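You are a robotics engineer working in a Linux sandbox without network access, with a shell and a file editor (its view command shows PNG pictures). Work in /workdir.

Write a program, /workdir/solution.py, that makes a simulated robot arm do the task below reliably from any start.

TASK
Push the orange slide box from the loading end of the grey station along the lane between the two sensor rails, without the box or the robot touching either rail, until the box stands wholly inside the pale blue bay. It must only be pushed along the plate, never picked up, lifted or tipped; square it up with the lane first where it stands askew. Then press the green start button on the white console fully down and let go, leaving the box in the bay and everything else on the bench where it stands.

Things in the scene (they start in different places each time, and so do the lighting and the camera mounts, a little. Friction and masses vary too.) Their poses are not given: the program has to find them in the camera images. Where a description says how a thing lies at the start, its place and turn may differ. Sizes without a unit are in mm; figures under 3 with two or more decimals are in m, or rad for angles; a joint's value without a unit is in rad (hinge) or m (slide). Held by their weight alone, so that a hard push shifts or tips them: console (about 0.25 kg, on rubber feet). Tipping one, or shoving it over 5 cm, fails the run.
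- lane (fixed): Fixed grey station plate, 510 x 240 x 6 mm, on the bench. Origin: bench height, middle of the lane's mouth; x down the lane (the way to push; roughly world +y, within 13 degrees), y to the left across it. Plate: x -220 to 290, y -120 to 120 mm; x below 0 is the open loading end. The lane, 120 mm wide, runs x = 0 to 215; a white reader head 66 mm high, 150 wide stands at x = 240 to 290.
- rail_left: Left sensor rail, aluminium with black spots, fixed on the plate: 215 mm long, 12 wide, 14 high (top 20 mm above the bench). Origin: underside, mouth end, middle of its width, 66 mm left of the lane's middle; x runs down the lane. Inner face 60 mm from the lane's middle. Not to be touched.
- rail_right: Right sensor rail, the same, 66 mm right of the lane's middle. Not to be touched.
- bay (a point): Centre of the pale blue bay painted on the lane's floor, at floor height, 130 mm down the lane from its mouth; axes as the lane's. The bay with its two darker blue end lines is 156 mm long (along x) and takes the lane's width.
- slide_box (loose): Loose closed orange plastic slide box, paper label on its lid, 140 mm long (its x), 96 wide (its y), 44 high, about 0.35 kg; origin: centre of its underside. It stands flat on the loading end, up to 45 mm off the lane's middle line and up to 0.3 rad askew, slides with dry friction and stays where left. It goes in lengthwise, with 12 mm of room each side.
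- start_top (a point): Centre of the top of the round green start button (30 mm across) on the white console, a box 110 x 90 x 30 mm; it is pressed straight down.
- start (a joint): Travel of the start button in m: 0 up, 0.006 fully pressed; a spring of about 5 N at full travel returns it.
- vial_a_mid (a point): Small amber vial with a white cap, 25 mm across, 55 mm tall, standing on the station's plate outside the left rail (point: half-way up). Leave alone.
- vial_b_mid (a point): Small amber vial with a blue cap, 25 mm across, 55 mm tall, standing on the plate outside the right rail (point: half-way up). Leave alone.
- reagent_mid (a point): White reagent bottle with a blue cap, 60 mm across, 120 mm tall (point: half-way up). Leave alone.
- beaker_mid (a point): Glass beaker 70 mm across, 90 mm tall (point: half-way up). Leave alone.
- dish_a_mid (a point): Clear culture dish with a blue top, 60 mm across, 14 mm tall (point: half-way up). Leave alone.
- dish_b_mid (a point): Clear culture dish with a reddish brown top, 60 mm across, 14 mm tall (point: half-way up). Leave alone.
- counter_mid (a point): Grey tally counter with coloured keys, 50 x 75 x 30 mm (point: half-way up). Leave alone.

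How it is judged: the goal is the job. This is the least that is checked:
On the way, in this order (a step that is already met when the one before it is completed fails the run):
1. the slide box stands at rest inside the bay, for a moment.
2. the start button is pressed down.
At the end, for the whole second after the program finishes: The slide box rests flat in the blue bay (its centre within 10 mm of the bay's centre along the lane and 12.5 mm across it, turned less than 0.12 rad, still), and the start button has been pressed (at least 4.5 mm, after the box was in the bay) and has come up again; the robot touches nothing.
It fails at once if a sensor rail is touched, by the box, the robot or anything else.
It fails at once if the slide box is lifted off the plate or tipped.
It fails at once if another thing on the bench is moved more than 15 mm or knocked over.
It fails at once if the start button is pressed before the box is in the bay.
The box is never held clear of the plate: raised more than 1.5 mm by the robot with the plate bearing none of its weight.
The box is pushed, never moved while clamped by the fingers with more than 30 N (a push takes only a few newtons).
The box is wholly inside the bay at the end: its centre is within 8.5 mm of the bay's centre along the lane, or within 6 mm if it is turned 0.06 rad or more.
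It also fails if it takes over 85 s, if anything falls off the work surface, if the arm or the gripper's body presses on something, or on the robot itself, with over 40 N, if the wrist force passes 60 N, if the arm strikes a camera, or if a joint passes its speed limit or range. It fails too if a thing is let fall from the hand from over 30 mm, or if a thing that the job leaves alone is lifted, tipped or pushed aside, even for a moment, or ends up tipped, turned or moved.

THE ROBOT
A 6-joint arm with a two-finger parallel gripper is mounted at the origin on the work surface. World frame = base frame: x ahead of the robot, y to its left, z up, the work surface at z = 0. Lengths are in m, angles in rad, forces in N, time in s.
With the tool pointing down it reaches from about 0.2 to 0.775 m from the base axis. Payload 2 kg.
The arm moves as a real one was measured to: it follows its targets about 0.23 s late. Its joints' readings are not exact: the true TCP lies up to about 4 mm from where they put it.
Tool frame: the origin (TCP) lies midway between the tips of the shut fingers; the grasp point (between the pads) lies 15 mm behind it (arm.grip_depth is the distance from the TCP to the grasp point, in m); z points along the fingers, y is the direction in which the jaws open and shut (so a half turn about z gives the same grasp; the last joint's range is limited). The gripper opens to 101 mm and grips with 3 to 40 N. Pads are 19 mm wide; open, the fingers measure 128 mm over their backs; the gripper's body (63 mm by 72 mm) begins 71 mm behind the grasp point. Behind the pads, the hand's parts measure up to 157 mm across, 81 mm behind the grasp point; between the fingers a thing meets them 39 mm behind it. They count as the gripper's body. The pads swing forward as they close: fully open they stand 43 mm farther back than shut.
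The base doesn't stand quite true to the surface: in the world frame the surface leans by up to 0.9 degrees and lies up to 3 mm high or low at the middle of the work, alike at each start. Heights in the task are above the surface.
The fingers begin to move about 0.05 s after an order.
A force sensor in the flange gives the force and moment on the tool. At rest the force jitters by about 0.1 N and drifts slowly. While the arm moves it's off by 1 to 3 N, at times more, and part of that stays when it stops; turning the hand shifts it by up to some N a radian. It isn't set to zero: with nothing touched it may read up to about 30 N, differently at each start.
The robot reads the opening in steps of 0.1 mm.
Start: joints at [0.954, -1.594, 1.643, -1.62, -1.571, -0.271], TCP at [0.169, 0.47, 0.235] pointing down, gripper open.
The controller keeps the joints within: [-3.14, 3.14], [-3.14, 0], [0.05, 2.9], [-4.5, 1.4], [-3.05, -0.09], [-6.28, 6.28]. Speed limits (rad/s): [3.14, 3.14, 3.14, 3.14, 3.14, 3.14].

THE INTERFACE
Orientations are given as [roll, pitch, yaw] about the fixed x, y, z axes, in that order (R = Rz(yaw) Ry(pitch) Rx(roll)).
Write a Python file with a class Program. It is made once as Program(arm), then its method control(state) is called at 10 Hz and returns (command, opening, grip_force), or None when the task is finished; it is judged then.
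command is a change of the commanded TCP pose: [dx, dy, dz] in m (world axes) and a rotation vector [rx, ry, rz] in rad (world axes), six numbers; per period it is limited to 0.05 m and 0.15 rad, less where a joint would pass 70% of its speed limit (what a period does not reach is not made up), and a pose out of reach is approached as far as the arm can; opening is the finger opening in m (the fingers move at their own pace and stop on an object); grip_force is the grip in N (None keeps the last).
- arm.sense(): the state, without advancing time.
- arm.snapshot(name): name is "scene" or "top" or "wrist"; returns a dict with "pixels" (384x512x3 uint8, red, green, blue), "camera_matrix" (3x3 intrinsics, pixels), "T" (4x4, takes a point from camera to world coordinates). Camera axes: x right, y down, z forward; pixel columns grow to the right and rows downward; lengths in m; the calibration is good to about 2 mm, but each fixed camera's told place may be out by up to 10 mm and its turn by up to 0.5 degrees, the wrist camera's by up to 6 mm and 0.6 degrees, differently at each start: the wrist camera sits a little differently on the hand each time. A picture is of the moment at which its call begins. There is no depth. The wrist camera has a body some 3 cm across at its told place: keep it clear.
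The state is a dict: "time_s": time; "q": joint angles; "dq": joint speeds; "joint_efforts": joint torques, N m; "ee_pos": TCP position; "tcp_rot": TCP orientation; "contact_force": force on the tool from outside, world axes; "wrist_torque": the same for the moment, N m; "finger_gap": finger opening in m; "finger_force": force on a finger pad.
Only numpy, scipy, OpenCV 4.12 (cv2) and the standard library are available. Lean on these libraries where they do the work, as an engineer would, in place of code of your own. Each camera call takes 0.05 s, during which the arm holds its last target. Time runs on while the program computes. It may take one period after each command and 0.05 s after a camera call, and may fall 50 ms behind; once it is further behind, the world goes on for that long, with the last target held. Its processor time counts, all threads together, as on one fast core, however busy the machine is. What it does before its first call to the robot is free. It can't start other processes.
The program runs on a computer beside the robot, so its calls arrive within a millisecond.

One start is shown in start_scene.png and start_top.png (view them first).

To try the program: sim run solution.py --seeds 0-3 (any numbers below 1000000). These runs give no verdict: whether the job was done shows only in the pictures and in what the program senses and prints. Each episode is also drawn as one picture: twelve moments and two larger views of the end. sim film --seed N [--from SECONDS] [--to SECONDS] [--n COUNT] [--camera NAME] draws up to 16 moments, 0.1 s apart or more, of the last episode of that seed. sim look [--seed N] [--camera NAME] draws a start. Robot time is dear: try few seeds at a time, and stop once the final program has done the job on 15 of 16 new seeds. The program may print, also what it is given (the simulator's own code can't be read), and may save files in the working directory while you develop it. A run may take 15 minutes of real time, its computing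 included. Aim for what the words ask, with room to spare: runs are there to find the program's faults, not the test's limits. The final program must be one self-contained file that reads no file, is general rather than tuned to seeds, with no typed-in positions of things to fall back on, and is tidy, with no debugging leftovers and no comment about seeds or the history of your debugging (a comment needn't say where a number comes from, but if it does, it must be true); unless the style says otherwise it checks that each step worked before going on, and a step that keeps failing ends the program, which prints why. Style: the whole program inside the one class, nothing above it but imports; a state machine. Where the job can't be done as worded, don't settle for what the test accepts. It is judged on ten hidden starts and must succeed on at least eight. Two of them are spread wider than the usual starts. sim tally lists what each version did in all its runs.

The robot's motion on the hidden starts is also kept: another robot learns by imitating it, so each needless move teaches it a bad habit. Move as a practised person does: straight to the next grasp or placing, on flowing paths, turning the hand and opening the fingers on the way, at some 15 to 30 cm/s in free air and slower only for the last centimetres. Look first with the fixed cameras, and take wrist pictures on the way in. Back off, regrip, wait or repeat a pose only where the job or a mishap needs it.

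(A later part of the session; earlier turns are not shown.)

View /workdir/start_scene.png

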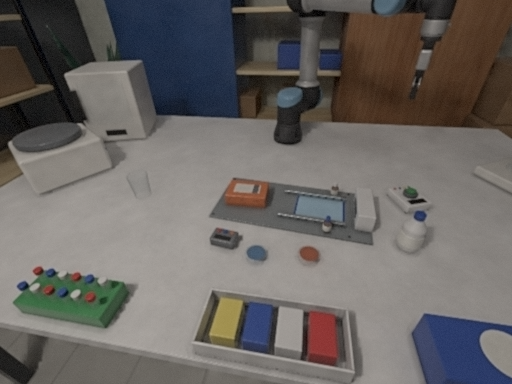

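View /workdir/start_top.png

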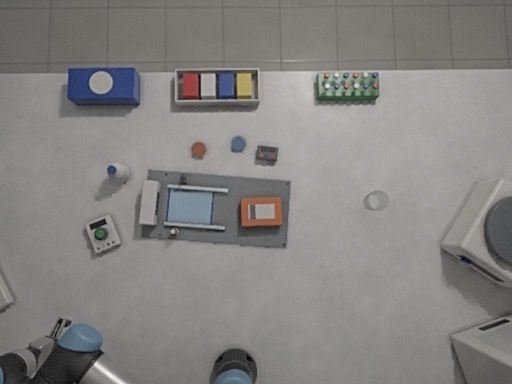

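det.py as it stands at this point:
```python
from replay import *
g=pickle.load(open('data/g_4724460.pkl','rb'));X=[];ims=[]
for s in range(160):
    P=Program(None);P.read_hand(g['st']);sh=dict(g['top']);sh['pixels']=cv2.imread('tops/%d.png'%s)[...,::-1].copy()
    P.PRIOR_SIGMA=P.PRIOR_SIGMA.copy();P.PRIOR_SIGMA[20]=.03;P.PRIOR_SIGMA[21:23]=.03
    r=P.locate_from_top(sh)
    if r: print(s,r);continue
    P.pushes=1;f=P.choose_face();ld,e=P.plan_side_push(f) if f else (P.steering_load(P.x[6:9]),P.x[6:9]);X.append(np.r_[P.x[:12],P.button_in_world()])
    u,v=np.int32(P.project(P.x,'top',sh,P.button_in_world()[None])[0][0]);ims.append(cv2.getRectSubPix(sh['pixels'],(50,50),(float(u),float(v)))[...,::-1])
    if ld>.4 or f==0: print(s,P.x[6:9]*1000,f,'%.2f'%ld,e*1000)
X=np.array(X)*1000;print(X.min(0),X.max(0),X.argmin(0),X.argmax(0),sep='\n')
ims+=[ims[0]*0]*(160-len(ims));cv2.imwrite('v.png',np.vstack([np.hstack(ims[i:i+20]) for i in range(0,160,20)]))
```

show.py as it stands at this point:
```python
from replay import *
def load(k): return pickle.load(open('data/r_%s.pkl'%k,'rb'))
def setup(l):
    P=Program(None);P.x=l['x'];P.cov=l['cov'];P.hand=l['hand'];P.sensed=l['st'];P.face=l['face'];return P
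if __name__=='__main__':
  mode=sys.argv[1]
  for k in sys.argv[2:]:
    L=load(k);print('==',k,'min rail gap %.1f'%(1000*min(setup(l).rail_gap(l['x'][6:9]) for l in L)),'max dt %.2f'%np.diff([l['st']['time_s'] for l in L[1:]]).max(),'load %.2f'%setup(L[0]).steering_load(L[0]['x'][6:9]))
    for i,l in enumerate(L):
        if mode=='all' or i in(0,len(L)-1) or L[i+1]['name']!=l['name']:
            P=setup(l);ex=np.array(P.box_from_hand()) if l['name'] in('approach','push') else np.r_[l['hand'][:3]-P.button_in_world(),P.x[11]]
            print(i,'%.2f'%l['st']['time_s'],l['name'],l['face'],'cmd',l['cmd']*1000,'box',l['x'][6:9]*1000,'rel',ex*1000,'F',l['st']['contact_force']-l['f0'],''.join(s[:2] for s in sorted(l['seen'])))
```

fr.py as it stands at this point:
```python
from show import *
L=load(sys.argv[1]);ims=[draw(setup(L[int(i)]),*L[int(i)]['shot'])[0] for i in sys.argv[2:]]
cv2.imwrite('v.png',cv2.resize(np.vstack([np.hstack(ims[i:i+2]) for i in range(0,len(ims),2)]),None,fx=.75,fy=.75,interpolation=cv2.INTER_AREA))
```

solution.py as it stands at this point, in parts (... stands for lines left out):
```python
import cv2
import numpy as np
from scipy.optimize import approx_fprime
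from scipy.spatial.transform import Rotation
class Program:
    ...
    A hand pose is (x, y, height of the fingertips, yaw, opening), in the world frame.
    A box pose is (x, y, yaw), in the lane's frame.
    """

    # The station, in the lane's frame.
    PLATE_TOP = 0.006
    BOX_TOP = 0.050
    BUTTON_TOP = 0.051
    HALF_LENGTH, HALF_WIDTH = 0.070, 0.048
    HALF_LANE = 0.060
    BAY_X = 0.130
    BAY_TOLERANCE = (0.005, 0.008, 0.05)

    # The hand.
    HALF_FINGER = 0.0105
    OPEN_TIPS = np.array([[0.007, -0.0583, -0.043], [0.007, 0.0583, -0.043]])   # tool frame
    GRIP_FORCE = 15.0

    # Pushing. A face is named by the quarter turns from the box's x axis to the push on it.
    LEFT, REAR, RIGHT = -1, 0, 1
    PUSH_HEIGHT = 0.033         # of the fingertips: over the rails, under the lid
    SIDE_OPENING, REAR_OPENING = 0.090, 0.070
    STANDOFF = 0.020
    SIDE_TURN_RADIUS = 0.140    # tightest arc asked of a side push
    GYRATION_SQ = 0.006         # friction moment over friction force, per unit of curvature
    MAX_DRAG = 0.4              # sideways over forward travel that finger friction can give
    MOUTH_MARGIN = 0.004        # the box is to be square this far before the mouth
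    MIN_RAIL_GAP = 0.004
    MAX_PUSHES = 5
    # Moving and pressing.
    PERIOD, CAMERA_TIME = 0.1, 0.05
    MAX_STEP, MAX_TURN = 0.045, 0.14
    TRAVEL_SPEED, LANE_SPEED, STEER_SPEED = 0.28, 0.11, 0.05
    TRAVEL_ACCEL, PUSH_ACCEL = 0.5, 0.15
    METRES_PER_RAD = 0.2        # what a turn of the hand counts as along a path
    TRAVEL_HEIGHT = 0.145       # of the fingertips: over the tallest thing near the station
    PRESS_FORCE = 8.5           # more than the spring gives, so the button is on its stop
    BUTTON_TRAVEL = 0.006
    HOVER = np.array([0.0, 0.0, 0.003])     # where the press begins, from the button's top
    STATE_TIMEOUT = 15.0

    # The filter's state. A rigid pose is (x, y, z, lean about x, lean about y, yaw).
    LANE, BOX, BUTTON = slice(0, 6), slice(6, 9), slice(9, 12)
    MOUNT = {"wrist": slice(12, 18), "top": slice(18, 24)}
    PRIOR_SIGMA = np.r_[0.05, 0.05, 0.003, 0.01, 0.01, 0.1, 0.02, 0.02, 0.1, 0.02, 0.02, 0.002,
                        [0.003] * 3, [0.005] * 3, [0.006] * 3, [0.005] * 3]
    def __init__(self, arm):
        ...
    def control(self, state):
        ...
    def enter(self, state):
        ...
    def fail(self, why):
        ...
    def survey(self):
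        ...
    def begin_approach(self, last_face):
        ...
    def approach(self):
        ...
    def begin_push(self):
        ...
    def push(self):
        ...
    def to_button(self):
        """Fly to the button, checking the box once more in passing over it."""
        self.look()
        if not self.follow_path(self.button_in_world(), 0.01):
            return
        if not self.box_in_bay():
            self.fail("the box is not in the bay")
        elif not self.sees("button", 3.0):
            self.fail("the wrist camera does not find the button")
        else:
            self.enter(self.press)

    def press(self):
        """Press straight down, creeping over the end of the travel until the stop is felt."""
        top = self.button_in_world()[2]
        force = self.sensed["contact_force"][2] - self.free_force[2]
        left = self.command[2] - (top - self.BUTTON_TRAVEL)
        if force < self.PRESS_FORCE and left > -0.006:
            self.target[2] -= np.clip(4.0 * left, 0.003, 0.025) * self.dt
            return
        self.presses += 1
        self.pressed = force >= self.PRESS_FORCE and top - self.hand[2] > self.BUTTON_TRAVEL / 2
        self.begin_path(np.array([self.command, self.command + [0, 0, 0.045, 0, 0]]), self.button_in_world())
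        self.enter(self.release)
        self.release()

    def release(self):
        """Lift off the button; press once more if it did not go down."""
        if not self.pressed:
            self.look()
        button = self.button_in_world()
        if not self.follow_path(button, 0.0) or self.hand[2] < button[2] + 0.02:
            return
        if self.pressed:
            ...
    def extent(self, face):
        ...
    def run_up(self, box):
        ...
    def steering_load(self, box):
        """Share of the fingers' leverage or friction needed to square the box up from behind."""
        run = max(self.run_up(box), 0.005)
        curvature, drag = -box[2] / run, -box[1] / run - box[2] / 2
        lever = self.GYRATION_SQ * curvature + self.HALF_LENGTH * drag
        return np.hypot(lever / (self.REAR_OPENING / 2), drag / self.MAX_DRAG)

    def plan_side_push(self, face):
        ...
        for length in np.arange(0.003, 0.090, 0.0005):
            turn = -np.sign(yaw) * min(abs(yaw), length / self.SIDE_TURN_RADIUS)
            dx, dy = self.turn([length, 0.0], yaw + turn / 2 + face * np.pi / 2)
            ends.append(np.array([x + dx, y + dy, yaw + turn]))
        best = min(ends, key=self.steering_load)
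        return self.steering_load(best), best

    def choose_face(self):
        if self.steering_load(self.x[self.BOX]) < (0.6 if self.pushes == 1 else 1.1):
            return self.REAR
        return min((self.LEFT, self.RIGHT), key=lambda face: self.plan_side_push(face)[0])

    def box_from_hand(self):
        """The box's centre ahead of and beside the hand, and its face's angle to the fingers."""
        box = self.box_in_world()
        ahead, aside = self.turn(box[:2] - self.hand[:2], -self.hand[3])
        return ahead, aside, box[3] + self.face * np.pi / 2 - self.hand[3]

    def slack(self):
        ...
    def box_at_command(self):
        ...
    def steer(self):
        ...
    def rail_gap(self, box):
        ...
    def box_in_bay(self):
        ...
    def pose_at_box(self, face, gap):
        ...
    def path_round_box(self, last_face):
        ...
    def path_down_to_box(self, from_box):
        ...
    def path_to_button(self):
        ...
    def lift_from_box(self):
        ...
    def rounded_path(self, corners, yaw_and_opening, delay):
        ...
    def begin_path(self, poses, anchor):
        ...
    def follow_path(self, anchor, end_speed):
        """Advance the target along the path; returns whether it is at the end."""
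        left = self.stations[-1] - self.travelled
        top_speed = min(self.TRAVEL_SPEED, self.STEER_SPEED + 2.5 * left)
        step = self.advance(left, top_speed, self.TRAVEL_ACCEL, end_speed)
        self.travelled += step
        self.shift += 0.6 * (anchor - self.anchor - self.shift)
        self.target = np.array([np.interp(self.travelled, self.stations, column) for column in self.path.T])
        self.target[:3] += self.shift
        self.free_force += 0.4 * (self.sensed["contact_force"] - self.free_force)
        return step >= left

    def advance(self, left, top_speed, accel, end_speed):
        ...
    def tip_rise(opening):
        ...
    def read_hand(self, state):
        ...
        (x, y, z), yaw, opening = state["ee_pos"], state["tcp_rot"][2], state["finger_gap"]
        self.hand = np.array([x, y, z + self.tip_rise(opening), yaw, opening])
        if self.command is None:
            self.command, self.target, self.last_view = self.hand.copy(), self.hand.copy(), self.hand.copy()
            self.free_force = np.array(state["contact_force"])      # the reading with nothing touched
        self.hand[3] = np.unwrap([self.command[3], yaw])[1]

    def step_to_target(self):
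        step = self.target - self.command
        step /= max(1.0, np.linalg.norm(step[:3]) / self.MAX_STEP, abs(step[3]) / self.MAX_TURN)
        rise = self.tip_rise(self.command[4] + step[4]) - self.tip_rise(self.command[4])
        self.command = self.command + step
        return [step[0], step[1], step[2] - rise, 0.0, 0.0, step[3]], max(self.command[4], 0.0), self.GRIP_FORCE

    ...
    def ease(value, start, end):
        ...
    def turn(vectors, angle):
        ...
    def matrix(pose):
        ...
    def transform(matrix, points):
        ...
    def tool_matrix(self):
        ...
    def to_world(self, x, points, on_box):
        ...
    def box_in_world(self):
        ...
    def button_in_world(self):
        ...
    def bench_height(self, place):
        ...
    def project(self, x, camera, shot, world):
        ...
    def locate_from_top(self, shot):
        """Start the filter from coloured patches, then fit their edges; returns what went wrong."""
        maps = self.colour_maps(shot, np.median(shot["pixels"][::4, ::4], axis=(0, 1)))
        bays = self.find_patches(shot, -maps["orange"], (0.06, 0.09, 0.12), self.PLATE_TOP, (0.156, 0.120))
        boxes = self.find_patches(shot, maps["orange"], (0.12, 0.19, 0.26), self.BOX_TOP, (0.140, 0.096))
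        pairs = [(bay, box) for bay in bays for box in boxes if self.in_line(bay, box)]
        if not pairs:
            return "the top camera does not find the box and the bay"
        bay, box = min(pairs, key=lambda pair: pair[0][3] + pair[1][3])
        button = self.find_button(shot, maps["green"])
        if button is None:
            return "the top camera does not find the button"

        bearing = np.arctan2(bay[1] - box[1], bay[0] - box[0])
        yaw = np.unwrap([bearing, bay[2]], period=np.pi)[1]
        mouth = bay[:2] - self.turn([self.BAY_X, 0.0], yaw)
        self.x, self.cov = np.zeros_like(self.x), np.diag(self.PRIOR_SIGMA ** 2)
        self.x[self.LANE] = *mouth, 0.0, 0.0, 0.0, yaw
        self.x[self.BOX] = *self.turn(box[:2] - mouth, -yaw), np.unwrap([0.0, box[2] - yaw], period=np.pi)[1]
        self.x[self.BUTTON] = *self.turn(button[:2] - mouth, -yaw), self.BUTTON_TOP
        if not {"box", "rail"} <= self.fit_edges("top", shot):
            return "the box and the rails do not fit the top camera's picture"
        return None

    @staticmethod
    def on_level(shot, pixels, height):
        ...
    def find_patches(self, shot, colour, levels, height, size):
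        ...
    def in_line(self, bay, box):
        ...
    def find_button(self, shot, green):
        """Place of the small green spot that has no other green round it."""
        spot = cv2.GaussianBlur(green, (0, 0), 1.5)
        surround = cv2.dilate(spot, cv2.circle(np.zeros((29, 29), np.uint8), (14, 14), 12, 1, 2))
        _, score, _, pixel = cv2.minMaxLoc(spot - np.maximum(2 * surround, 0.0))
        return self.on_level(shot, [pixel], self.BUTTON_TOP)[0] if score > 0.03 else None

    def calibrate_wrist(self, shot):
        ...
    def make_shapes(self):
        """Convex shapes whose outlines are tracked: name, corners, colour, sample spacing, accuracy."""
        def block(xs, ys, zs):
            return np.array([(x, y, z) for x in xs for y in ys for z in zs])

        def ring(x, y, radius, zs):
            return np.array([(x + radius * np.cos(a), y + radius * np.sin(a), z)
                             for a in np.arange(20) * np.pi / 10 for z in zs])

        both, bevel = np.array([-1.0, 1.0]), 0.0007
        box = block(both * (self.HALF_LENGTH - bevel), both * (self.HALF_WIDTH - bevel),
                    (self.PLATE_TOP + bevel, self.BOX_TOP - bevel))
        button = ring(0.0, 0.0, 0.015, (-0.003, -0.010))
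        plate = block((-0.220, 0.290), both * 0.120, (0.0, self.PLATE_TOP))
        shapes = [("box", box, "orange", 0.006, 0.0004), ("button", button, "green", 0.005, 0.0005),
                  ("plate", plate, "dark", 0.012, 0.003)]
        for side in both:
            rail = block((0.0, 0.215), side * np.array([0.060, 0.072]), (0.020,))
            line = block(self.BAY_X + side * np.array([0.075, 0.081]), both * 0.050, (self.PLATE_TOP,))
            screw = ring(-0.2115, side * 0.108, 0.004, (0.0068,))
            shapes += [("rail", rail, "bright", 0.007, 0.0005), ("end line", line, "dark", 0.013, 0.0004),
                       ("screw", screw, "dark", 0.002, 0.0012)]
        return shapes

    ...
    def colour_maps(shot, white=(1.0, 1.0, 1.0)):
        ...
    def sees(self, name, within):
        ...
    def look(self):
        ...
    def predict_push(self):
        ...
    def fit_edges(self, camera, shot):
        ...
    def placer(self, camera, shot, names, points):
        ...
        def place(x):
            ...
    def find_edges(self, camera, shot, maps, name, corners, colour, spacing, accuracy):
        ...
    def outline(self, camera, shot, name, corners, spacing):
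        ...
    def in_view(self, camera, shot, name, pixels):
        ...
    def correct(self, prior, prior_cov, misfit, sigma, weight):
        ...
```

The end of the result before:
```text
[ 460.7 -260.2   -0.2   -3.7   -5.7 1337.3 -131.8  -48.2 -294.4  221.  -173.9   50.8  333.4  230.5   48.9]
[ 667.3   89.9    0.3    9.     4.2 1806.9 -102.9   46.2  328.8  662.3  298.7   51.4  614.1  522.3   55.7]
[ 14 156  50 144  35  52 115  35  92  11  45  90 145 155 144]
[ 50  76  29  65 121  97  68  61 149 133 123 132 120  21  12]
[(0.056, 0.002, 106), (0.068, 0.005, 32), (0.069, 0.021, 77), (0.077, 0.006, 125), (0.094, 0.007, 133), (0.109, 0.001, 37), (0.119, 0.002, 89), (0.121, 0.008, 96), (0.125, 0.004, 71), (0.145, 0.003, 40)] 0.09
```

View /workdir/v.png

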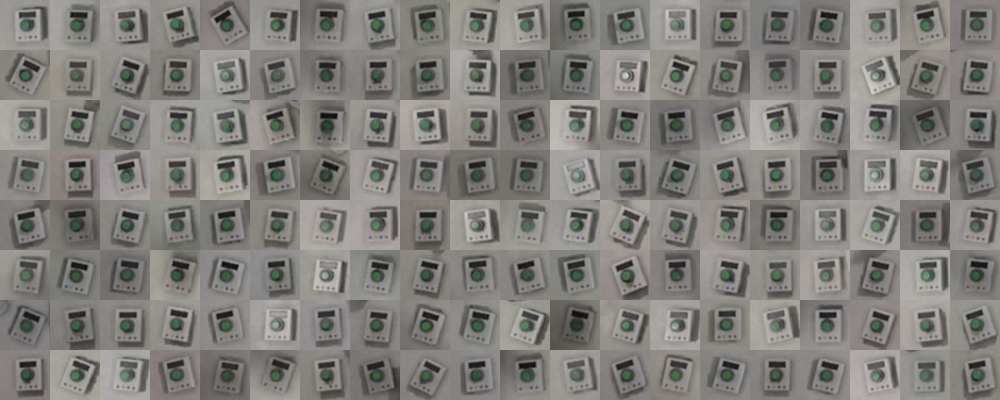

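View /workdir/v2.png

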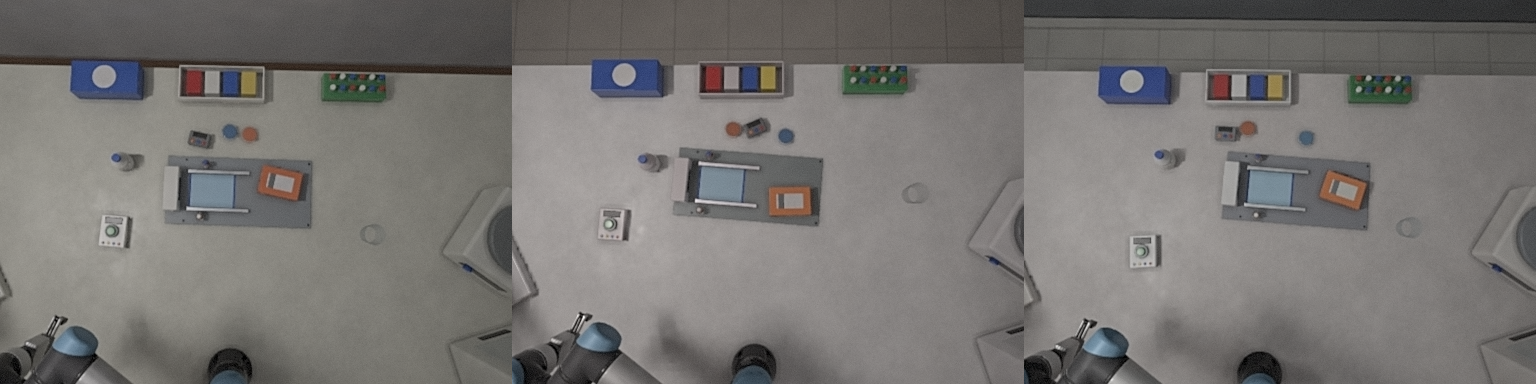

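```bash
cd /workdir; python3 - <<'E'
s=open('solution.py').read()
def R(a,b):
    global s
    assert a in s,a
    s=s.replace(a,b)
R('''        _, score, _, pixel = cv2.minMaxLoc(spot - np.maximum(2 * surround, 0.0))
        return self.on_level(shot, [pixel], self.BUTTON_TOP)[0] if score > 0.03 else None
''','''        score = spot - np.maximum(surround, 0.0)
        rows, columns = np.nonzero((score > 0.025) & (surround < spot / 2))
        places = self.on_level(shot, np.c_[columns, rows], self.BUTTON_TOP)
        scores = score[rows, columns] * (np.linalg.norm(places, axis=1) < self.ARM_REACH)
        return places[scores.argmax()] if scores.any() else None
''')
R("Place of the small green spot that has","Place of the greenest small spot within reach that has")
R("    GRIP_FORCE = 15.0\n","    GRIP_FORCE = 15.0\n    ARM_REACH = 0.775\n")
R('''top camera's picture"
''','''top camera's picture"
        # From so far off, glare and shadows bias the outlines by more than the fit can tell.
        self.cov[self.BOX, self.BOX] += np.diag([0.0015, 0.001, 0.01]) ** 2
        self.cov[self.BUTTON, self.BUTTON] += np.diag([0.004, 0.004, 0.0]) ** 2
''')
open('solution.py','w').write(s)
E
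python3 det.py > d.txt; tail -4 d.txt; grep the d.txt
cat solution.py wrap.txt > dev.py; for s in 65 60 106 6; do sim run dev.py --seeds $s; done | tee o.txt; python3 show.py sum $(grep LOG o.txt | awk '{print $2}')
```

```text
[ 460.7 -260.2   -0.2   -3.7   -5.7 1337.3 -131.8  -48.2 -294.4  221.  -173.9   50.8  333.4  230.5   48.9]
[ 667.3   89.9    0.3    9.     4.2 1806.9 -102.9   46.2  328.8  662.3  298.7   51.4  614.1  522.3   55.7]
[ 14 156  50 144  35  52 115  35  92  11  45  90 145 155 144]
[ 50  76  29  65 121  97  68  61 149 133 123 132 120  21  12]
seed 65: ran (14.85 s)
  peaks (forces smoothed over 0.04 s; joint_speed as a share of its limit): {'wrist_N': 10.73, 'joint_speed': 0.46}
  printed:
    Done: button pressed; the box is -2.3 mm along and -0.4 mm across from the bay's centre, turned +0.000 rad.
    LOG 4834558
seed 65 drawn, picture: /workdir/pics/film_5_65.png
1 run
seed 60: ran (17.32 s, 0.07 s of it while the program computed)
  peaks (forces smoothed over 0.04 s; joint_speed as a share of its limit): {'wrist_N': 45.41, 'joint_speed': 0.45}
  printed:
    Stopped in state 'release': the button does not go fully down.
    LOG 4643935
seed 60 drawn, picture: /workdir/pics/film_6_60.png
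1 run
seed 106: ran (16.18 s, 0.08 s of it while the program computed)
  peaks (forces smoothed over 0.04 s; joint_speed as a share of its limit): {'wrist_N': 13.58, 'joint_speed': 0.41}
  printed:
    Done: button pressed; the box is -1.3 mm along and -0.2 mm across from the bay's centre, turned -0.002 rad.
    LOG 4844923
seed 106 drawn, picture: /workdir/pics/film_7_106.png
1 run
seed 6: ran (15.15 s)
  peaks (forces smoothed over 0.04 s; joint_speed as a share of its limit): {'wrist_N': 12.9, 'joint_speed': 0.49}
  printed:
    Done: button pressed; the box is -2.0 mm along and -0.3 mm across from the bay's centre, turned +0.003 rad.
    LOG 4625616
seed 6 drawn, picture: /workdir/pics/film_8_6.png
1 run
== 4834558 min rail gap 10.1 max dt 0.15 load 1.27
0 0.00 survey 1 cmd [ 169.5  470.4  276.8 1225.   100.8] box [-103.8    9.5 -270.3] rel [-221.1   48.6  220.3   51.4] F [0. 0. 0.] 
29 3.45 approach 1 cmd [ 557.7 -108.9   33.3 2748.    90. ] box [-106.5    7.5 -273.5] rel [75.7  2.5  4.7] F [-0.4  0.1 -0.4] bo
35 4.35 push 0 cmd [ 548.4 -103.    33.4 2781.7   90. ] box [-105.4   13.9 -239.7] rel [   60.1     0.5 -1570.2] F [1.2 0.1 0.5] bo
50 6.05 approach 0 cmd [ 463.7 -162.3   35.  1209.9   70. ] box [-105.5   13.8 -240.5] rel [ 100.7   -0.7 -205.7] F [-1.5  0.8 -0.3] bo
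73 9.50 push 0 cmd [ 527.7   68.3   34.2 1446.4   70. ] box [129.   -0.5  -3.8] rel [81.8  1.3 -3.4] F [-0.4 -0.7  1.3] bora
89 11.90 to_button 0 cmd [ 384.6  423.8   57.  1446.4    0. ] box [127.7  -0.4   0.4] rel [ 3.9 -5.7 50.6 51.4] F [-0.   0.6 -0.6] bu
99 12.95 press 0 cmd [ 384.6  423.8   52.4 1446.4    0. ] box [127.7  -0.4   0.4] rel [-0.1  0.7 -5.3 51.4] F [-1.6 -1.5  5.2] 
105 13.55 release 0 cmd [ 384.6  423.8   92.4 1446.4    0. ] box [127.7  -0.4   0.4] rel [ 0.   0.7 27.1 51.4] F [ 0.3  0.8 -0.8] 
== 4643935 min rail gap 11.2 max dt 0.15 load 2.13
0 0.00 survey -1 cmd [ 169.5  470.4  276.7 1225.   100.8] box [-108.9    3.8  305.9] rel [-243.5  173.9  226.7   50.9] F [0. 0. 0.] 
35 4.00 approach -1 cmd [ 606.6 -259.9   30.1  524.4   90. ] box [-108.2    2.8  298.2] rel [ 78.1   1.6 -20.4] F [ 0.4 -0.3 -0.7] bopl
42 5.05 push 0 cmd [ 621.4 -245.    30.5  417.    90. ] box [-103.1  -11.3  213.8] rel [  59.4    2.3 1571.6] F [-1.8  0.3  0.3] bo
57 6.70 approach 0 cmd [ 708.8 -296.2   33.1 1991.7   70. ] box [-103.3  -11.7  221.3] rel [102.7   0.2 235.9] F [ 0.7  0.3 -0.5] bo
80 10.15 push 0 cmd [ 629.4  -71.5   33.9 1782.7   70. ] box [129.1   0.    2.8] rel [81.6 -0.6  2.9] F [ 0.7 -0.3  0.7] bora
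98 12.85 to_button 0 cmd [ 400.8  300.1   54.2 1782.7    0. ] box [127.1  -0.2  -1.5] rel [ 1.5  2.2 35.7 50.4] F [0.2 0.5 0.2] bu
105 13.60 press 0 cmd [ 400.9  299.8   57.2 1782.7    0. ] box [127.1  -0.2  -1.5] rel [-0.2  2.  -3.4 50.5] F [-5.6 -1.6 16.4] 
109 14.20 release 0 cmd [ 401.5  298.6   91.1 1782.7    0. ] box [127.1  -0.2  -1.5] rel [-0.7  2.1 29.4 50.3] F [ 1.8 -0.6 -3.8] bu
112 14.65 to_button 0 cmd [ 402.1  297.3   53.1 1782.7    0. ] box [127.1  -0.2  -1.6] rel [-0.4  1.3 34.7 50.1] F [ 0.2  0.4 -0.3] bu
118 15.30 press 0 cmd [ 402.   297.3   55.9 1782.7    0. ] box [127.1  -0.2  -1.6] rel [ 0.3  0.2 -1.5 50. ] F [-5.1 -2.3 15.7] 
122 15.90 release 0 cmd [ 402.3  297.1   89.5 1782.7    0. ] box [127.1  -0.2  -1.6] rel [-0.1  0.4 30.  50. ] F [ 1.9  0.6 -5.3] bu
== 4844923 min rail gap 10.7 max dt 0.15 load 4.18
0 0.00 survey 1 cmd [ 169.5  470.4  276.7 1225.   100.8] box [-108.8  -34.7 -195.5] rel [-297.    67.8  225.    51.4] F [0. 0. 0.] 
34 4.08 approach 1 cmd [ 702.8 -170.4   33.7 2928.5   90. ] box [-106.6  -33.3 -181.4] rel [75.6  1.1 15.7] F [-0.7  0.1 -1.1] boplsc
44 5.58 push 0 cmd [ 666.9 -154.2   33.6 3121.8   90. ] box [-103.1   -0.2   -1.1] rel [   59.8    -0.1 -1569.8] F [ 2.1 -0.5  2.3] bo
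59 7.28 approach 0 cmd [ 607.  -238.1   34.4 1550.8   70. ] box [-102.1    0.3   -1.8] rel [ 100.7   -0.3 -202.2] F [-0.6 -0.1 -0.1] bo
82 10.73 push 0 cmd [ 611.3   -0.9   33.5 1551.2   70. ] box [129.3  -0.1   0.2] rel [81.1  0.3  0. ] F [ 0.9 -0.7  0.3] bora
100 13.43 to_button 0 cmd [ 463.8  412.7   55.1 1551.2    0. ] box [128.7  -0.2  -1.5] rel [ 2.4 -2.7 34.8 51.9] F [-0.6  0.7 -0.7] bu
108 14.28 press 0 cmd [ 463.8  412.7   51.1 1551.2    0. ] box [128.7  -0.2  -1.5] rel [ 0.2  0.4 -4.1 51.9] F [-1.8 -1.9  6. ] 
114 14.88 release 0 cmd [ 463.8  412.7   91.1 1551.2    0. ] box [128.7  -0.2  -1.5] rel [ 0.2  0.4 27.8 51.9] F [ 0.4  0.3 -0.2] 
== 4625616 min rail gap 10.5 max dt 0.15 load 0.63
0 0.00 survey -1 cmd [ 169.5  470.4  276.7 1224.9  100.8] box [-104.6    9.1  -93.1] rel [-272.8    5.6  226.1   51.3] F [0. 0. 0.] 
29 3.40 approach -1 cmd [ 550.5  -83.6   34.2 -141.    90. ] box [-105.3   10.2  -86.4] rel [76.8 -1.6 -4.8] F [-0.3  0.2 -0.3] borasc
35 4.30 push 0 cmd [564.8 -89.2  33.9 -73.2  90. ] box [-105.8    0.4  -15.5] rel [  59.     0.2 1575. ] F [-1.1  0.1  1.4] bo
50 5.95 approach 0 cmd [ 616.6 -178.3   32.8 1498.4   70. ] box [-105.3    0.1  -12.5] rel [101.7   0.1 227. ] F [-0.1  0.7 -0. ] bopl
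73 9.40 push 0 cmd [ 631.6   60.3   33.4 1512.9   70. ] box [129.2  -0.4   6.9] rel [81.9  0.2  7.3] F [-0.7 -1.5 -1.2] bora
91 12.10 to_button 0 cmd [ 444.4  470.4   56.1 1512.9    0. ] box [128.   -0.3   3.3] rel [ 3.1 -4.  39.9 52. ] F [-0.4  0.4 -0.1] bu
102 13.25 press 0 cmd [ 444.4  470.4   51.4 1512.9    0. ] box [128.   -0.3   3.3] rel [ 0.1  0.2 -5.3 52. ] F [-2.  -1.8  5.9] 
108 13.85 release 0 cmd [ 444.4  470.4   91.4 1512.9    0. ] box [128.   -0.3   3.3] rel [ 0.1  0.3 26.9 52. ] F [ 0.4  0.1 -0.5]
```

```bash
cd /workdir; cat > pr.py <<'E'
from show import *
for k in sys.argv[1:]:
    L=load(k);print('==',k,'mount',L[-1]['x'][12:18]*1000,'lane',L[-1]['x'][:6]*1000)
    i0=[i for i,l in enumerate(L) if l['name']=='press'][0]
    for l in L[i0-7:]:
        P=setup(l);b=P.button_in_world()
        print(' %.2f %s top %.1f cmd %.1f z %.1f F %.1f'%(l['st']['time_s'],l['name'],b[2]*1e3,l['cmd'][2]*1e3,l['hand'][2]*1e3,l['st']['contact_force'][2]-L[i0]['f0'][2]),*l['seen'])
E
python3 pr.py $(grep LOG o.txt | awk '{print $2}'); python3 show.py all 4834558 | sed -n 28,64p; python3 fr.py 4643935 88 95 97 98
```

View /workdir/v.png

```text
== 4834558 mount [ 2.7 -2.1  2.2 -7.3 -0.9 -3.1] lane [ 518.2   21.5    0.5    2.4    6.5 1450.3]
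 11.00 to_button top 54.1 cmd 147.2 z 144.1 F 1.3 end line plate rail box
 11.15 to_button top 53.8 cmd 145.5 z 145.2 F -0.0 end line plate rail box
 11.30 to_button top 53.9 cmd 138.6 z 145.8 F 0.1 end line plate rail box
 11.45 to_button top 54.0 cmd 116.6 z 145.4 F -0.8 plate button
 11.60 to_button top 54.7 cmd 87.6 z 141.4 F 1.0 plate button
 11.75 to_button top 54.2 cmd 68.7 z 127.5 F 0.5 button
 11.90 to_button top 53.8 cmd 57.0 z 104.3 F -0.6 button
 12.05 press top 53.8 cmd 54.5 z 82.5 F -0.1
 12.15 press top 53.8 cmd 52.0 z 71.0 F -0.5
 12.25 press top 53.8 cmd 50.3 z 62.6 F -0.7
 12.35 press top 53.8 cmd 49.3 z 57.2 F 0.3
 12.45 press top 53.8 cmd 48.7 z 53.8 F 1.4
 12.55 press top 53.8 cmd 48.3 z 51.7 F 3.1
 12.65 press top 53.8 cmd 48.0 z 50.3 F 4.0
 12.75 press top 53.8 cmd 47.7 z 49.4 F 4.6
 12.85 press top 53.8 cmd 47.4 z 48.9 F 4.9
 12.95 press top 53.8 cmd 52.4 z 48.5 F 8.7
 13.05 release top 53.8 cmd 62.4 z 48.5 F 9.1
 13.15 release top 53.8 cmd 74.9 z 49.9 F 3.3
 13.25 release top 53.8 cmd 84.3 z 54.7 F 0.9
 13.35 release top 53.8 cmd 91.2 z 62.8 F 0.3
 13.45 release top 53.8 cmd 92.4 z 72.4 F 0.5
 13.55 release top 53.8 cmd 92.4 z 80.9 F 0.1
== 4643935 mount [ -4.3   3.6   0.2 -11.8   1.9  -7. ] lane [ 641.  -121.2    0.7   -5.6    3.7 1787.2]
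 11.95 to_button top 51.8 cmd 144.8 z 144.3 F -0.9 plate
 12.10 to_button top 51.9 cmd 140.2 z 144.5 F -0.0 plate
 12.25 to_button top 51.9 cmd 125.0 z 144.3 F -0.1
 12.40 to_button top 51.7 cmd 93.7 z 141.8 F 0.3 button
 12.55 to_button top 51.6 cmd 71.5 z 131.9 F -0.2 button
 12.70 to_button top 51.2 cmd 57.4 z 110.2 F -0.1 button
 12.85 to_button top 51.0 cmd 54.2 z 86.7 F 0.2 button
 13.00 press top 51.0 cmd 51.7 z 68.6 F -1.0
 13.10 press top 51.0 cmd 49.2 z 61.4 F -0.5
 13.20 press top 51.0 cmd 47.5 z 56.5 F -0.3
 13.30 press top 51.0 cmd 46.5 z 53.1 F 1.9
 13.40 press top 51.0 cmd 45.9 z 50.5 F 3.7
 13.50 press top 51.0 cmd 45.5 z 48.7 F 5.9
 13.60 press top 51.6 cmd 57.2 z 48.2 F 27.4
 13.75 release top 51.7 cmd 77.5 z 48.1 F 30.9
 13.90 release top 51.8 cmd 90.3 z 52.7 F 0.9
 14.05 release top 51.9 cmd 91.4 z 66.5 F -0.6 button
 14.20 release top 51.4 cmd 91.1 z 80.7 F 0.4 button
 14.35 to_button top 50.7 cmd 79.7 z 88.0 F -0.5 button
 14.50 to_button top 50.3 cmd 62.2 z 90.0 F 0.0 button
 14.65 to_button top 49.7 cmd 53.1 z 84.4 F 1.0 button
 14.80 press top 49.7 cmd 50.6 z 71.8 F -0.6
 14.90 press top 49.7 cmd 48.1 z 63.5 F -0.1
 15.00 press top 49.7 cmd 46.3 z 57.1 F 0.3
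 15.10 press top 49.7 cmd 45.3 z 52.8 F 2.9
 15.20 press top 49.7 cmd 44.7 z 49.8 F 4.4
 15.30 press top 49.7 cmd 55.9 z 48.2 F 27.5
 15.45 release top 49.6 cmd 76.0 z 47.9 F 39.8
 15.60 release top 49.7 cmd 88.6 z 51.8 F 1.9
 15.75 release top 49.5 cmd 89.5 z 65.2 F -0.7 button
 15.90 release top 49.2 cmd 89.5 z 79.2 F -0.5 button
== 4844923 mount [-1.9  0.8  1.6 -0.3  5.8 -2.2] lane [ 608.1  -51.1   -0.1   -2.7    8.9 1553.1]
 12.53 to_button top 50.9 cmd 143.7 z 143.1 F -0.4 plate
 12.68 to_button top 51.0 cmd 138.8 z 143.4 F 0.1 plate
 12.83 to_button top 51.0 cmd 122.7 z 143.3 F 0.7 plate
 12.98 to_button top 53.9 cmd 93.4 z 140.6 F 0.0 button
 13.13 to_button top 52.9 cmd 71.9 z 130.4 F 0.7 button
 13.28 to_button top 52.2 cmd 58.0 z 109.3 F 0.6 button
 13.43 to_button top 51.8 cmd 55.1 z 86.6 F -0.7 button
 13.58 press top 51.8 cmd 52.6 z 69.0 F -0.6
 13.68 press top 51.8 cmd 50.1 z 61.9 F -0.7
 13.78 press top 51.8 cmd 48.4 z 57.3 F 0.1
 13.88 press top 51.8 cmd 47.4 z 53.9 F 0.2
 13.98 press top 51.8 cmd 46.7 z 51.4 F 2.1
 14.08 press top 51.8 cmd 46.4 z 49.6 F 3.5
 14.18 press top 51.8 cmd 46.1 z 48.3 F 3.9
 14.28 press top 51.8 cmd 51.1 z 47.7 F 10.0
 14.38 release top 51.8 cmd 61.1 z 47.6 F 11.9
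 14.48 release top 51.8 cmd 73.6 z 48.7 F 2.9
 14.58 release top 51.8 cmd 83.0 z 53.5 F 1.0
 14.68 release top 51.8 cmd 89.8 z 61.5 F -0.2
 14.78 release top 51.8 cmd 91.1 z 71.0 F -0.5
 14.88 release top 51.8 cmd 91.1 z 79.7 F 0.7
== 4625616 mount [-3.  -0.4  3.8  0.9  4.7 -0.4] lane [ 627.9   12.2    0.6   -1.2    5.6 1518.3]
 11.20 to_button top 51.7 cmd 144.9 z 143.3 F -0.8 rail plate end line
 11.35 to_button top 51.7 cmd 141.6 z 143.7 F -0.7 plate
 11.50 to_button top 51.7 cmd 130.3 z 144.1 F 0.1 plate
 11.65 to_button top 52.7 cmd 101.6 z 142.6 F -0.2 button
 11.80 to_button top 53.2 cmd 77.2 z 135.5 F 1.4 button
 11.95 to_button top 53.3 cmd 62.0 z 116.3 F -0.4 button
 12.10 to_button top 53.1 cmd 56.1 z 93.0 F -0.1 button
 12.25 press top 53.1 cmd 53.6 z 73.9 F -0.9
 12.35 press top 53.1 cmd 51.1 z 65.3 F 0.1
 12.45 press top 53.1 cmd 49.5 z 59.4 F -0.6
 12.55 press top 53.1 cmd 48.5 z 55.4 F -0.1
 12.65 press top 53.1 cmd 47.9 z 52.6 F 2.0
 12.75 press top 53.1 cmd 47.6 z 50.7 F 2.6
 12.85 press top 53.1 cmd 47.3 z 49.5 F 3.2
 12.95 press top 53.1 cmd 47.0 z 48.7 F 4.0
 13.05 press top 53.1 cmd 46.7 z 48.2 F 4.0
 13.15 press top 53.1 cmd 46.4 z 47.9 F 6.8
 13.25 press top 53.1 cmd 51.4 z 47.7 F 9.8
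 13.35 release top 53.1 cmd 61.4 z 47.8 F 9.7
 13.45 release top 53.1 cmd 73.9 z 48.9 F 2.6
 13.55 release top 53.1 cmd 83.3 z 53.7 F -0.2
 13.65 release top 53.1 cmd 90.1 z 61.8 F -1.5
 13.75 release top 53.1 cmd 91.4 z 71.3 F -0.3
 13.85 release top 53.1 cmd 91.4 z 80.0 F -0.2
26 3.00 approach 1 cmd [ 572.  -115.    83.8 2747.9   90. ] box [-106.9    7.3 -272.8] rel [ 12.8  43.1 100.8] F [ 0.1 -0.2  0.3] boenplra
27 3.15 approach 1 cmd [ 570.8 -114.4   53.9 2748.    90. ] box [-106.7    7.4 -274.5] rel [47.1 23.4 46.1] F [ 1.  -1.4  0.5] boenplra
28 3.30 approach 1 cmd [ 567.5 -113.    35.6 2748.    90. ] box [-106.6    7.4 -273.8] rel [68.   8.9 16.8] F [ 0.7  0.5 -0.5] boplra
29 3.45 approach 1 cmd [ 557.7 -108.9   33.3 2748.    90. ] box [-106.5    7.5 -273.5] rel [75.7  2.5  4.7] F [-0.4  0.1 -0.4] bo
30 3.60 push 1 cmd [ 551.4 -105.9   33.3 2754.    90. ] box [-106.3    8.3 -273.4] rel [76.3  0.6  0.8] F [-0.6 -0.4 -1.1] bo
31 3.75 push 1 cmd [ 548.6 -103.1   33.4 2781.    90. ] box [-106.4    8.3 -273.4] rel [69.8  0.2 -0.7] F [ 0.9  0.9 -0.7] bo
32 3.90 push 1 cmd [ 548.4 -103.    33.4 2781.7   90. ] box [-106.4    8.2 -274. ] rel [62.5  0.2 -5.5] F [-0.1  0.7 -0.4] bo
33 4.05 push 1 cmd [ 548.4 -103.    33.4 2781.7   90. ] box [-106.1   10.8 -252.2] rel [60.1  0.5  0.9] F [0.4 0.3 0.8] bo
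34 4.20 push 1 cmd [ 548.4 -103.    33.4 2781.7   90. ] box [-105.5   13.1 -243.2] rel [60.1  0.5  0.3] F [0.9 0.3 0.2] bo
35 4.35 push 0 cmd [ 548.4 -103.    33.4 2781.7   90. ] box [-105.4   13.9 -239.7] rel [   60.1     0.5 -1570.2] F [1.2 0.1 0.5] bo
36 4.50 approach 0 cmd [ 552.6 -105.4   33.9 2777.9   90. ] box [-105.4   13.9 -239.7] rel [   59.9     0.5 -1571.3] F [ 0.8 -0.   0.4] 
37 4.60 approach 0 cmd [ 560.3 -111.6   33.8 2736.8   89.4] box [-105.4   13.9 -239.7] rel [   59.9     0.5 -1571.4] F [-0.2  0.1 -0.3] 
38 4.70 approach 0 cmd [ 563.8 -119.7   33.6 2661.8   88.5] box [-105.4   13.9 -239.7] rel [   61.5     0.3 -1569. ] F [-1.   0.  -0.3] 
39 4.80 approach 0 cmd [ 564.8 -129.9   33.4 2561.8   87.2] box [-105.4   13.9 -239.7] rel [   66.2     0.1 -1552.4] F [0.  0.6 0.1] 
40 4.90 approach 0 cmd [ 563.5 -143.    33.3 2436.8   85.6] box [-105.4   13.9 -239.7] rel [   72.4    -0.2 -1511.5] F [ 0.2 -0.2 -0.6] 
41 5.00 approach 0 cmd [ 558.5 -157.    33.2 2296.8   83.8] box [-105.4   13.9 -239.7] rel [   78.6    -0.5 -1444.2] F [-0.3  1.2  0.6] 
42 5.10 approach 0 cmd [ 550.1 -169.4   33.1 2156.8   82.1] box [-105.4   13.9 -239.7] rel [   84.8    -0.8 -1351.1] F [0.6 0.4 0.6] 
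43 5.20 approach 0 cmd [ 538.8 -179.5   33.1 2016.8   80.3] box [-105.4   13.9 -239.7] rel [   90.9    -1.1 -1236.4] F [ 0.6 -0.8 -0.6] 
44 5.30 approach 0 cmd [ 525.3 -186.6   33.2 1876.8   78.5] box [-105.4   13.9 -239.7] rel [   96.4    -1.3 -1108.4] F [-0.9 -1.1 -0.2] 
45 5.40 approach 0 cmd [ 510.5 -190.1   33.3 1736.8   76.7] box [-105.4   13.9 -239.7] rel [ 101.    -1.2 -973.7] F [-0.5 -0.2  0.3] 
46 5.50 approach 0 cmd [ 495.2 -189.9   33.5 1596.8   74.9] box [-105.4   13.9 -239.7] rel [ 104.4   -1.1 -835.9] F [-0.4  0.3 -0.7] 
47 5.60 approach 0 cmd [ 481.2 -185.1   34.  1456.8   73.1] box [-105.2   14.2 -242.8] rel [ 106.3   -1.6 -699.3] F [ 0.1 -0.5  0.7] bopl
48 5.75 approach 0 cmd [ 468.5 -177.9   34.5 1316.8   71.4] box [-105.1   14.4 -244.6] rel [ 106.7   -1.5 -508.9] F [ 0.  -0.5 -1.1] bopl
49 5.90 approach 0 cmd [ 462.2 -166.6   34.9 1215.7   70.1] box [-105.8   13.6 -242.5] rel [ 104.8   -1.  -350.6] F [0.4 1.1 0.2] bosc
50 6.05 approach 0 cmd [ 463.7 -162.3   35.  1209.9   70. ] box [-105.5   13.8 -240.5] rel [ 100.7   -0.7 -205.7] F [-1.5  0.8 -0.3] bo
51 6.20 push 0 cmd [ 468.4 -156.    35.1 1228.8   70. ] box [-105.4   13.7 -239.7] rel [ 94.4  -0.3 -87.2] F [-0.7  1.  -0.3] bo
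52 6.35 push 0 cmd [ 477.3 -151.    35.  1284.8   70. ] box [-105.5   13.5 -240.2] rel [ 88.8  -0.3 -31.4] F [0.3 0.3 0.7] bo
53 6.50 push 0 cmd [ 485.8 -145.5   34.8 1339.5   70. ] box [-105.4   13.5 -238.4] rel [ 82.4   0.  -21.5] F [-0.9  0.4  0.2] bo
54 6.65 push 0 cmd [ 494.7 -139.6   34.7 1395.1   70. ] box [ -99.5   12.2 -191.7] rel [81.5  1.4 -4.6] F [-0.3 -0.2  0.1] bo
55 6.80 push 0 cmd [ 500.3 -132.9   34.5 1427.3   70. ] box [ -92.6    9.  -144.4] rel [81.5  1.4 -4.6] F [-0.2  1.   0.9] bo
56 6.95 push 0 cmd [ 504.1 -122.4   34.4 1444.7   70. ] box [-85.5   5.6 -92.9] rel [81.5  1.4 -5.3] F [-0.9  0.2  0.5] bo
57 7.10 push 0 cmd [ 506.4 -108.3   34.5 1446.8   70. ] box [-78.2   3.  -49.2] rel [81.4  1.4 -3.6] F [-0.3 -1.3  1.4] bo
58 7.25 push 0 cmd [ 508.6  -92.    34.5 1446.5   70. ] box [-69.    1.5 -19.8] rel [81.4  1.5 -1.4] F [-1.5 -1.3  0.6] bo
59 7.40 push 0 cmd [ 510.7  -75.6   34.5 1446.4   70. ] box [-56.8   0.7  -7.5] rel [81.4  1.4 -1.8] F [-1.1 -1.1  1. ] bo
60 7.55 push 0 cmd [ 512.9  -59.3   34.4 1446.3   70. ] box [-41.9   0.5  -3.1] rel [81.5  1.4 -1.8] F [-0.7 -0.9 -0.2] bo
61 7.70 push 0 cmd [ 515.1  -42.9   34.3 1446.2   70. ] box [-25.8   0.4  -3.1] rel [81.6  1.4 -3.1] F [-0.5 -1.1  0. ] bo
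62 7.85 push 0 cmd [ 516.8  -26.5   34.6 1446.5   70. ] box [-9.3 -0.8 -3.3] rel [81.8  1.4 -2.5] F [-1.  -0.8 -0.6] bora
```

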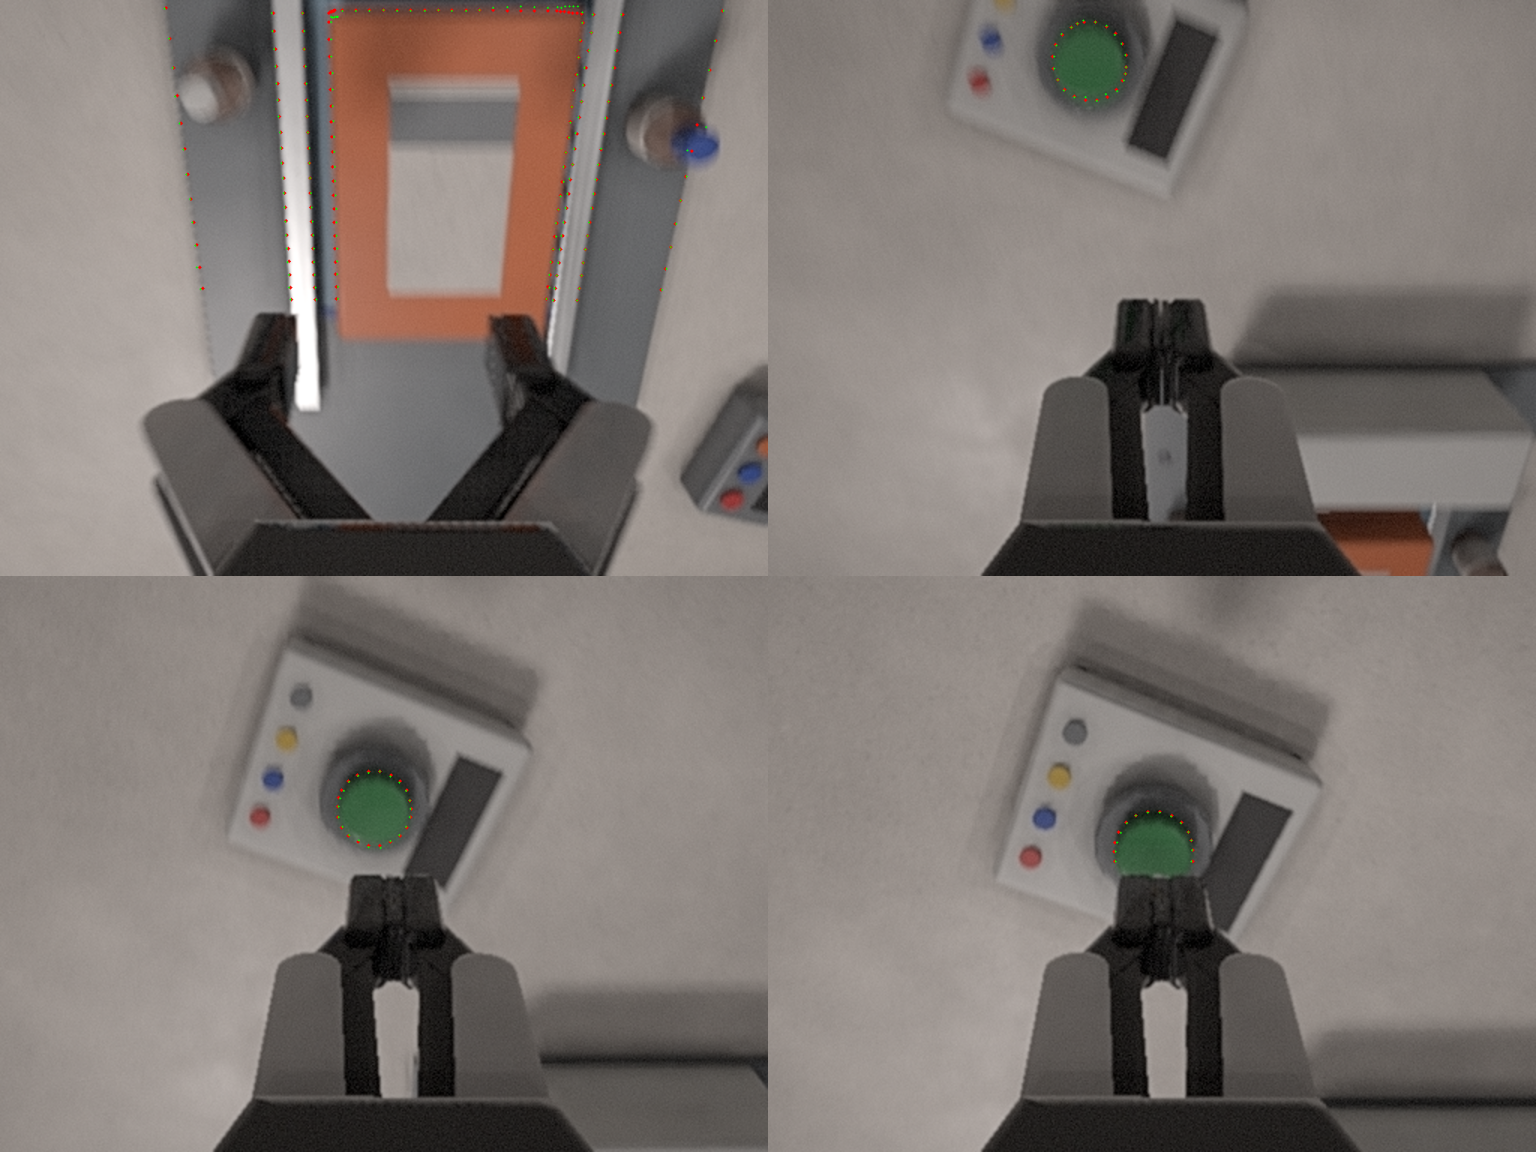

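```bash
cd /workdir; python3 - <<'E'
s=open('solution.py').read()
def R(a,b):
    global s
    assert a in s,a
    s=s.replace(a,b)
a=s.index('    def press(self)');b=s.index('        self.begin_path(np.array([self.command, self.command + [0, 0, 0.045')
s=s[:a]+'''    def press(self):
        """Press straight down, slowing as the spring's force grows, until the stop is felt."""
        top = self.button_in_world()[2]
        if self.hand[2] > top + 0.007:
            self.note_free_force()
        force = self.sensed["contact_force"][2] - self.free_force[2]
        self.stroke.append((self.hand[2], force))
        if force < self.PRESS_FORCE and self.command[2] > top - 2.5 * self.BUTTON_TRAVEL:
            travel_left = self.BUTTON_TRAVEL * (1 - max(force, 0.0) / self.SPRING_FORCE)
            self.target[2] = min(self.hand[2] - travel_left + 0.0012, self.command[2] - self.CREEP_SPEED * self.dt)
            return
        # A stop that is neither deep nor reached against the spring is not the button's.
        sprung = any(felt > self.SPRING_FORCE / 2 and z > self.hand[2] + 0.001 for z, felt in self.stroke)
        deep = top - self.hand[2] > 0.75 * self.BUTTON_TRAVEL
        self.pressed = force >= self.PRESS_FORCE and (sprung or deep)
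        self.presses += 1
'''+s[b:]
R("""        else:
            self.enter(self.press)""","""        else:
            self.stroke = []
            self.enter(self.press)""")
R("""        self.free_force += 0.4 * (self.sensed["contact_force"] - self.free_force)
""","""        self.note_free_force()
""")
R("""    def step_to_target""","""    def note_free_force(self):
        self.free_force += 0.4 * (self.sensed["contact_force"] - self.free_force)

    def step_to_target""")
R("    PRESS_FORCE =","    CREEP_SPEED = 0.003\n    SPRING_FORCE = 5.0\n    PRESS_FORCE =")
R("BUTTON_TOP = 0.051","BUTTON_TOP = 0.052");R("ring(0.0, 0.0, 0.015,","ring(0.0, 0.0, 0.0148,")
R("run = max(self.run_up(box), 0.005)","run = max(self.run_up(box), 0.020)")
a=s.index('    def choose_face');b=s.index('    def box_from_hand')
s=s[:a]+'''    def choose_face(self):
        """Push from behind, unless that asks too much of the fingers and a side push would help."""
        load_after, side = min((self.plan_side_push(face)[0], face) for face in (self.LEFT, self.RIGHT))
        return self.REAR if self.steering_load(self.x[self.BOX]) < np.clip(load_after + 0.35, 1.0, 1.4) else side

'''+s[b:]
open('solution.py','w').write(s)
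w=open('wrap.txt').read()
w=w.replace("        if r is None:\n","        if r is None:\n            s.log[-1]['end']=s.arm.snapshot('top')\n")
open('wrap.txt','w').write(w)
E
python3 - <<'E'
from show import *
for k in (4643935,4844923):
    L=load(k);l=max(L,key=lambda l:np.hypot(*l['hand'][:2]));print(np.hypot(*l['hand'][:2]),l['hand'][2],min(l['st']['q'][2] for l in L))
E
python3 det.py | grep '] 0 '
```

```text
0.7693366812816674 0.03237277640568865 1.1592120000000001
0.735139076370979 0.06599126147069205 1.2495720000000001
1 [-124.3   -8.   -66.1] 0 0.78 [-124.3   -8.   -66.1]
2 [-117.5   19.1 -250.9] 0 0.87 [-117.5   19.1 -250.9]
6 [-105.1    8.7  -94.7] 0 0.58 [-105.1    8.7  -94.7]
17 [-127.3  -11.    94.8] 0 0.40 [-127.3  -11.    94.8]
18 [-105.7    2.8   60.1] 0 0.64 [-105.7    2.8   60.1]
24 [-117.7    6.2 -229.9] 0 0.85 [-117.7    6.2 -229.9]
25 [-129.4  -26.7  202. ] 0 0.96 [-129.4  -26.7  202. ]
26 [-111.2    3.5 -197.9] 0 0.92 [-111.2    3.5 -197.9]
28 [-126.2  -14.4  275.5] 0 0.72 [-126.2  -14.4  275.5]
47 [-108.7  -15.9  204.9] 0 0.94 [-108.7  -15.9  204.9]
50 [-121.1   10.5   20.3] 0 0.80 [-121.1   10.5   20.3]
65 [-103.9    9.4 -267.4] 0 1.26 [-103.9    9.4 -267.4]
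67 [-118.   -7.  -69.] 0 0.82 [-118.   -7.  -69.]
76 [-126.4  -18.5  285.2] 0 0.73 [-126.4  -18.5  285.2]
78 [-122.2    6.1 -104.1] 0 0.29 [-122.2    6.1 -104.1]
94 [-123.2  -25.3  233.7] 0 0.99 [-123.2  -25.3  233.7]
95 [-117.    -3.5  167.4] 0 0.67 [-117.    -3.5  167.4]
97 [-128.5   20.3 -242.4] 0 0.68 [-128.5   20.3 -242.4]
99 [-118.8    5.4   20.5] 0 0.47 [-118.8    5.4   20.5]
102 [-113.9   -0.9   39. ] 0 0.16 [-113.9   -0.9   39. ]
112 [-129.5    1.9 -139.9] 0 0.51 [-129.5    1.9 -139.9]
116 [-119.3    6.8   53.1] 0 0.71 [-119.3    6.8   53.1]
120 [-115.     3.2  -74.2] 0 0.25 [-115.     3.2  -74.2]
130 [-113.7   -4.3   41.8] 0 0.22 [-113.7   -4.3   41.8]
136 [-111.4    0.7 -146.7] 0 0.79 [-111.4    0.7 -146.7]
137 [-118.3   -1.9  -81.9] 0 0.53 [-118.3   -1.9  -81.9]
138 [-111.8    8.7 -183.2] 0 0.65 [-111.8    8.7 -183.2]
140 [-116.4    6.9 -151.8] 0 0.49 [-116.4    6.9 -151.8]
141 [-117.9    9.  -107.8] 0 0.40 [-117.9    9.  -107.8]
150 [-111.6   17.8 -223.1] 0 0.95 [-111.6   17.8 -223.1]
159 [-103.6  -10.5  251.8] 0 1.15 [-103.6  -10.5  251.8]
```

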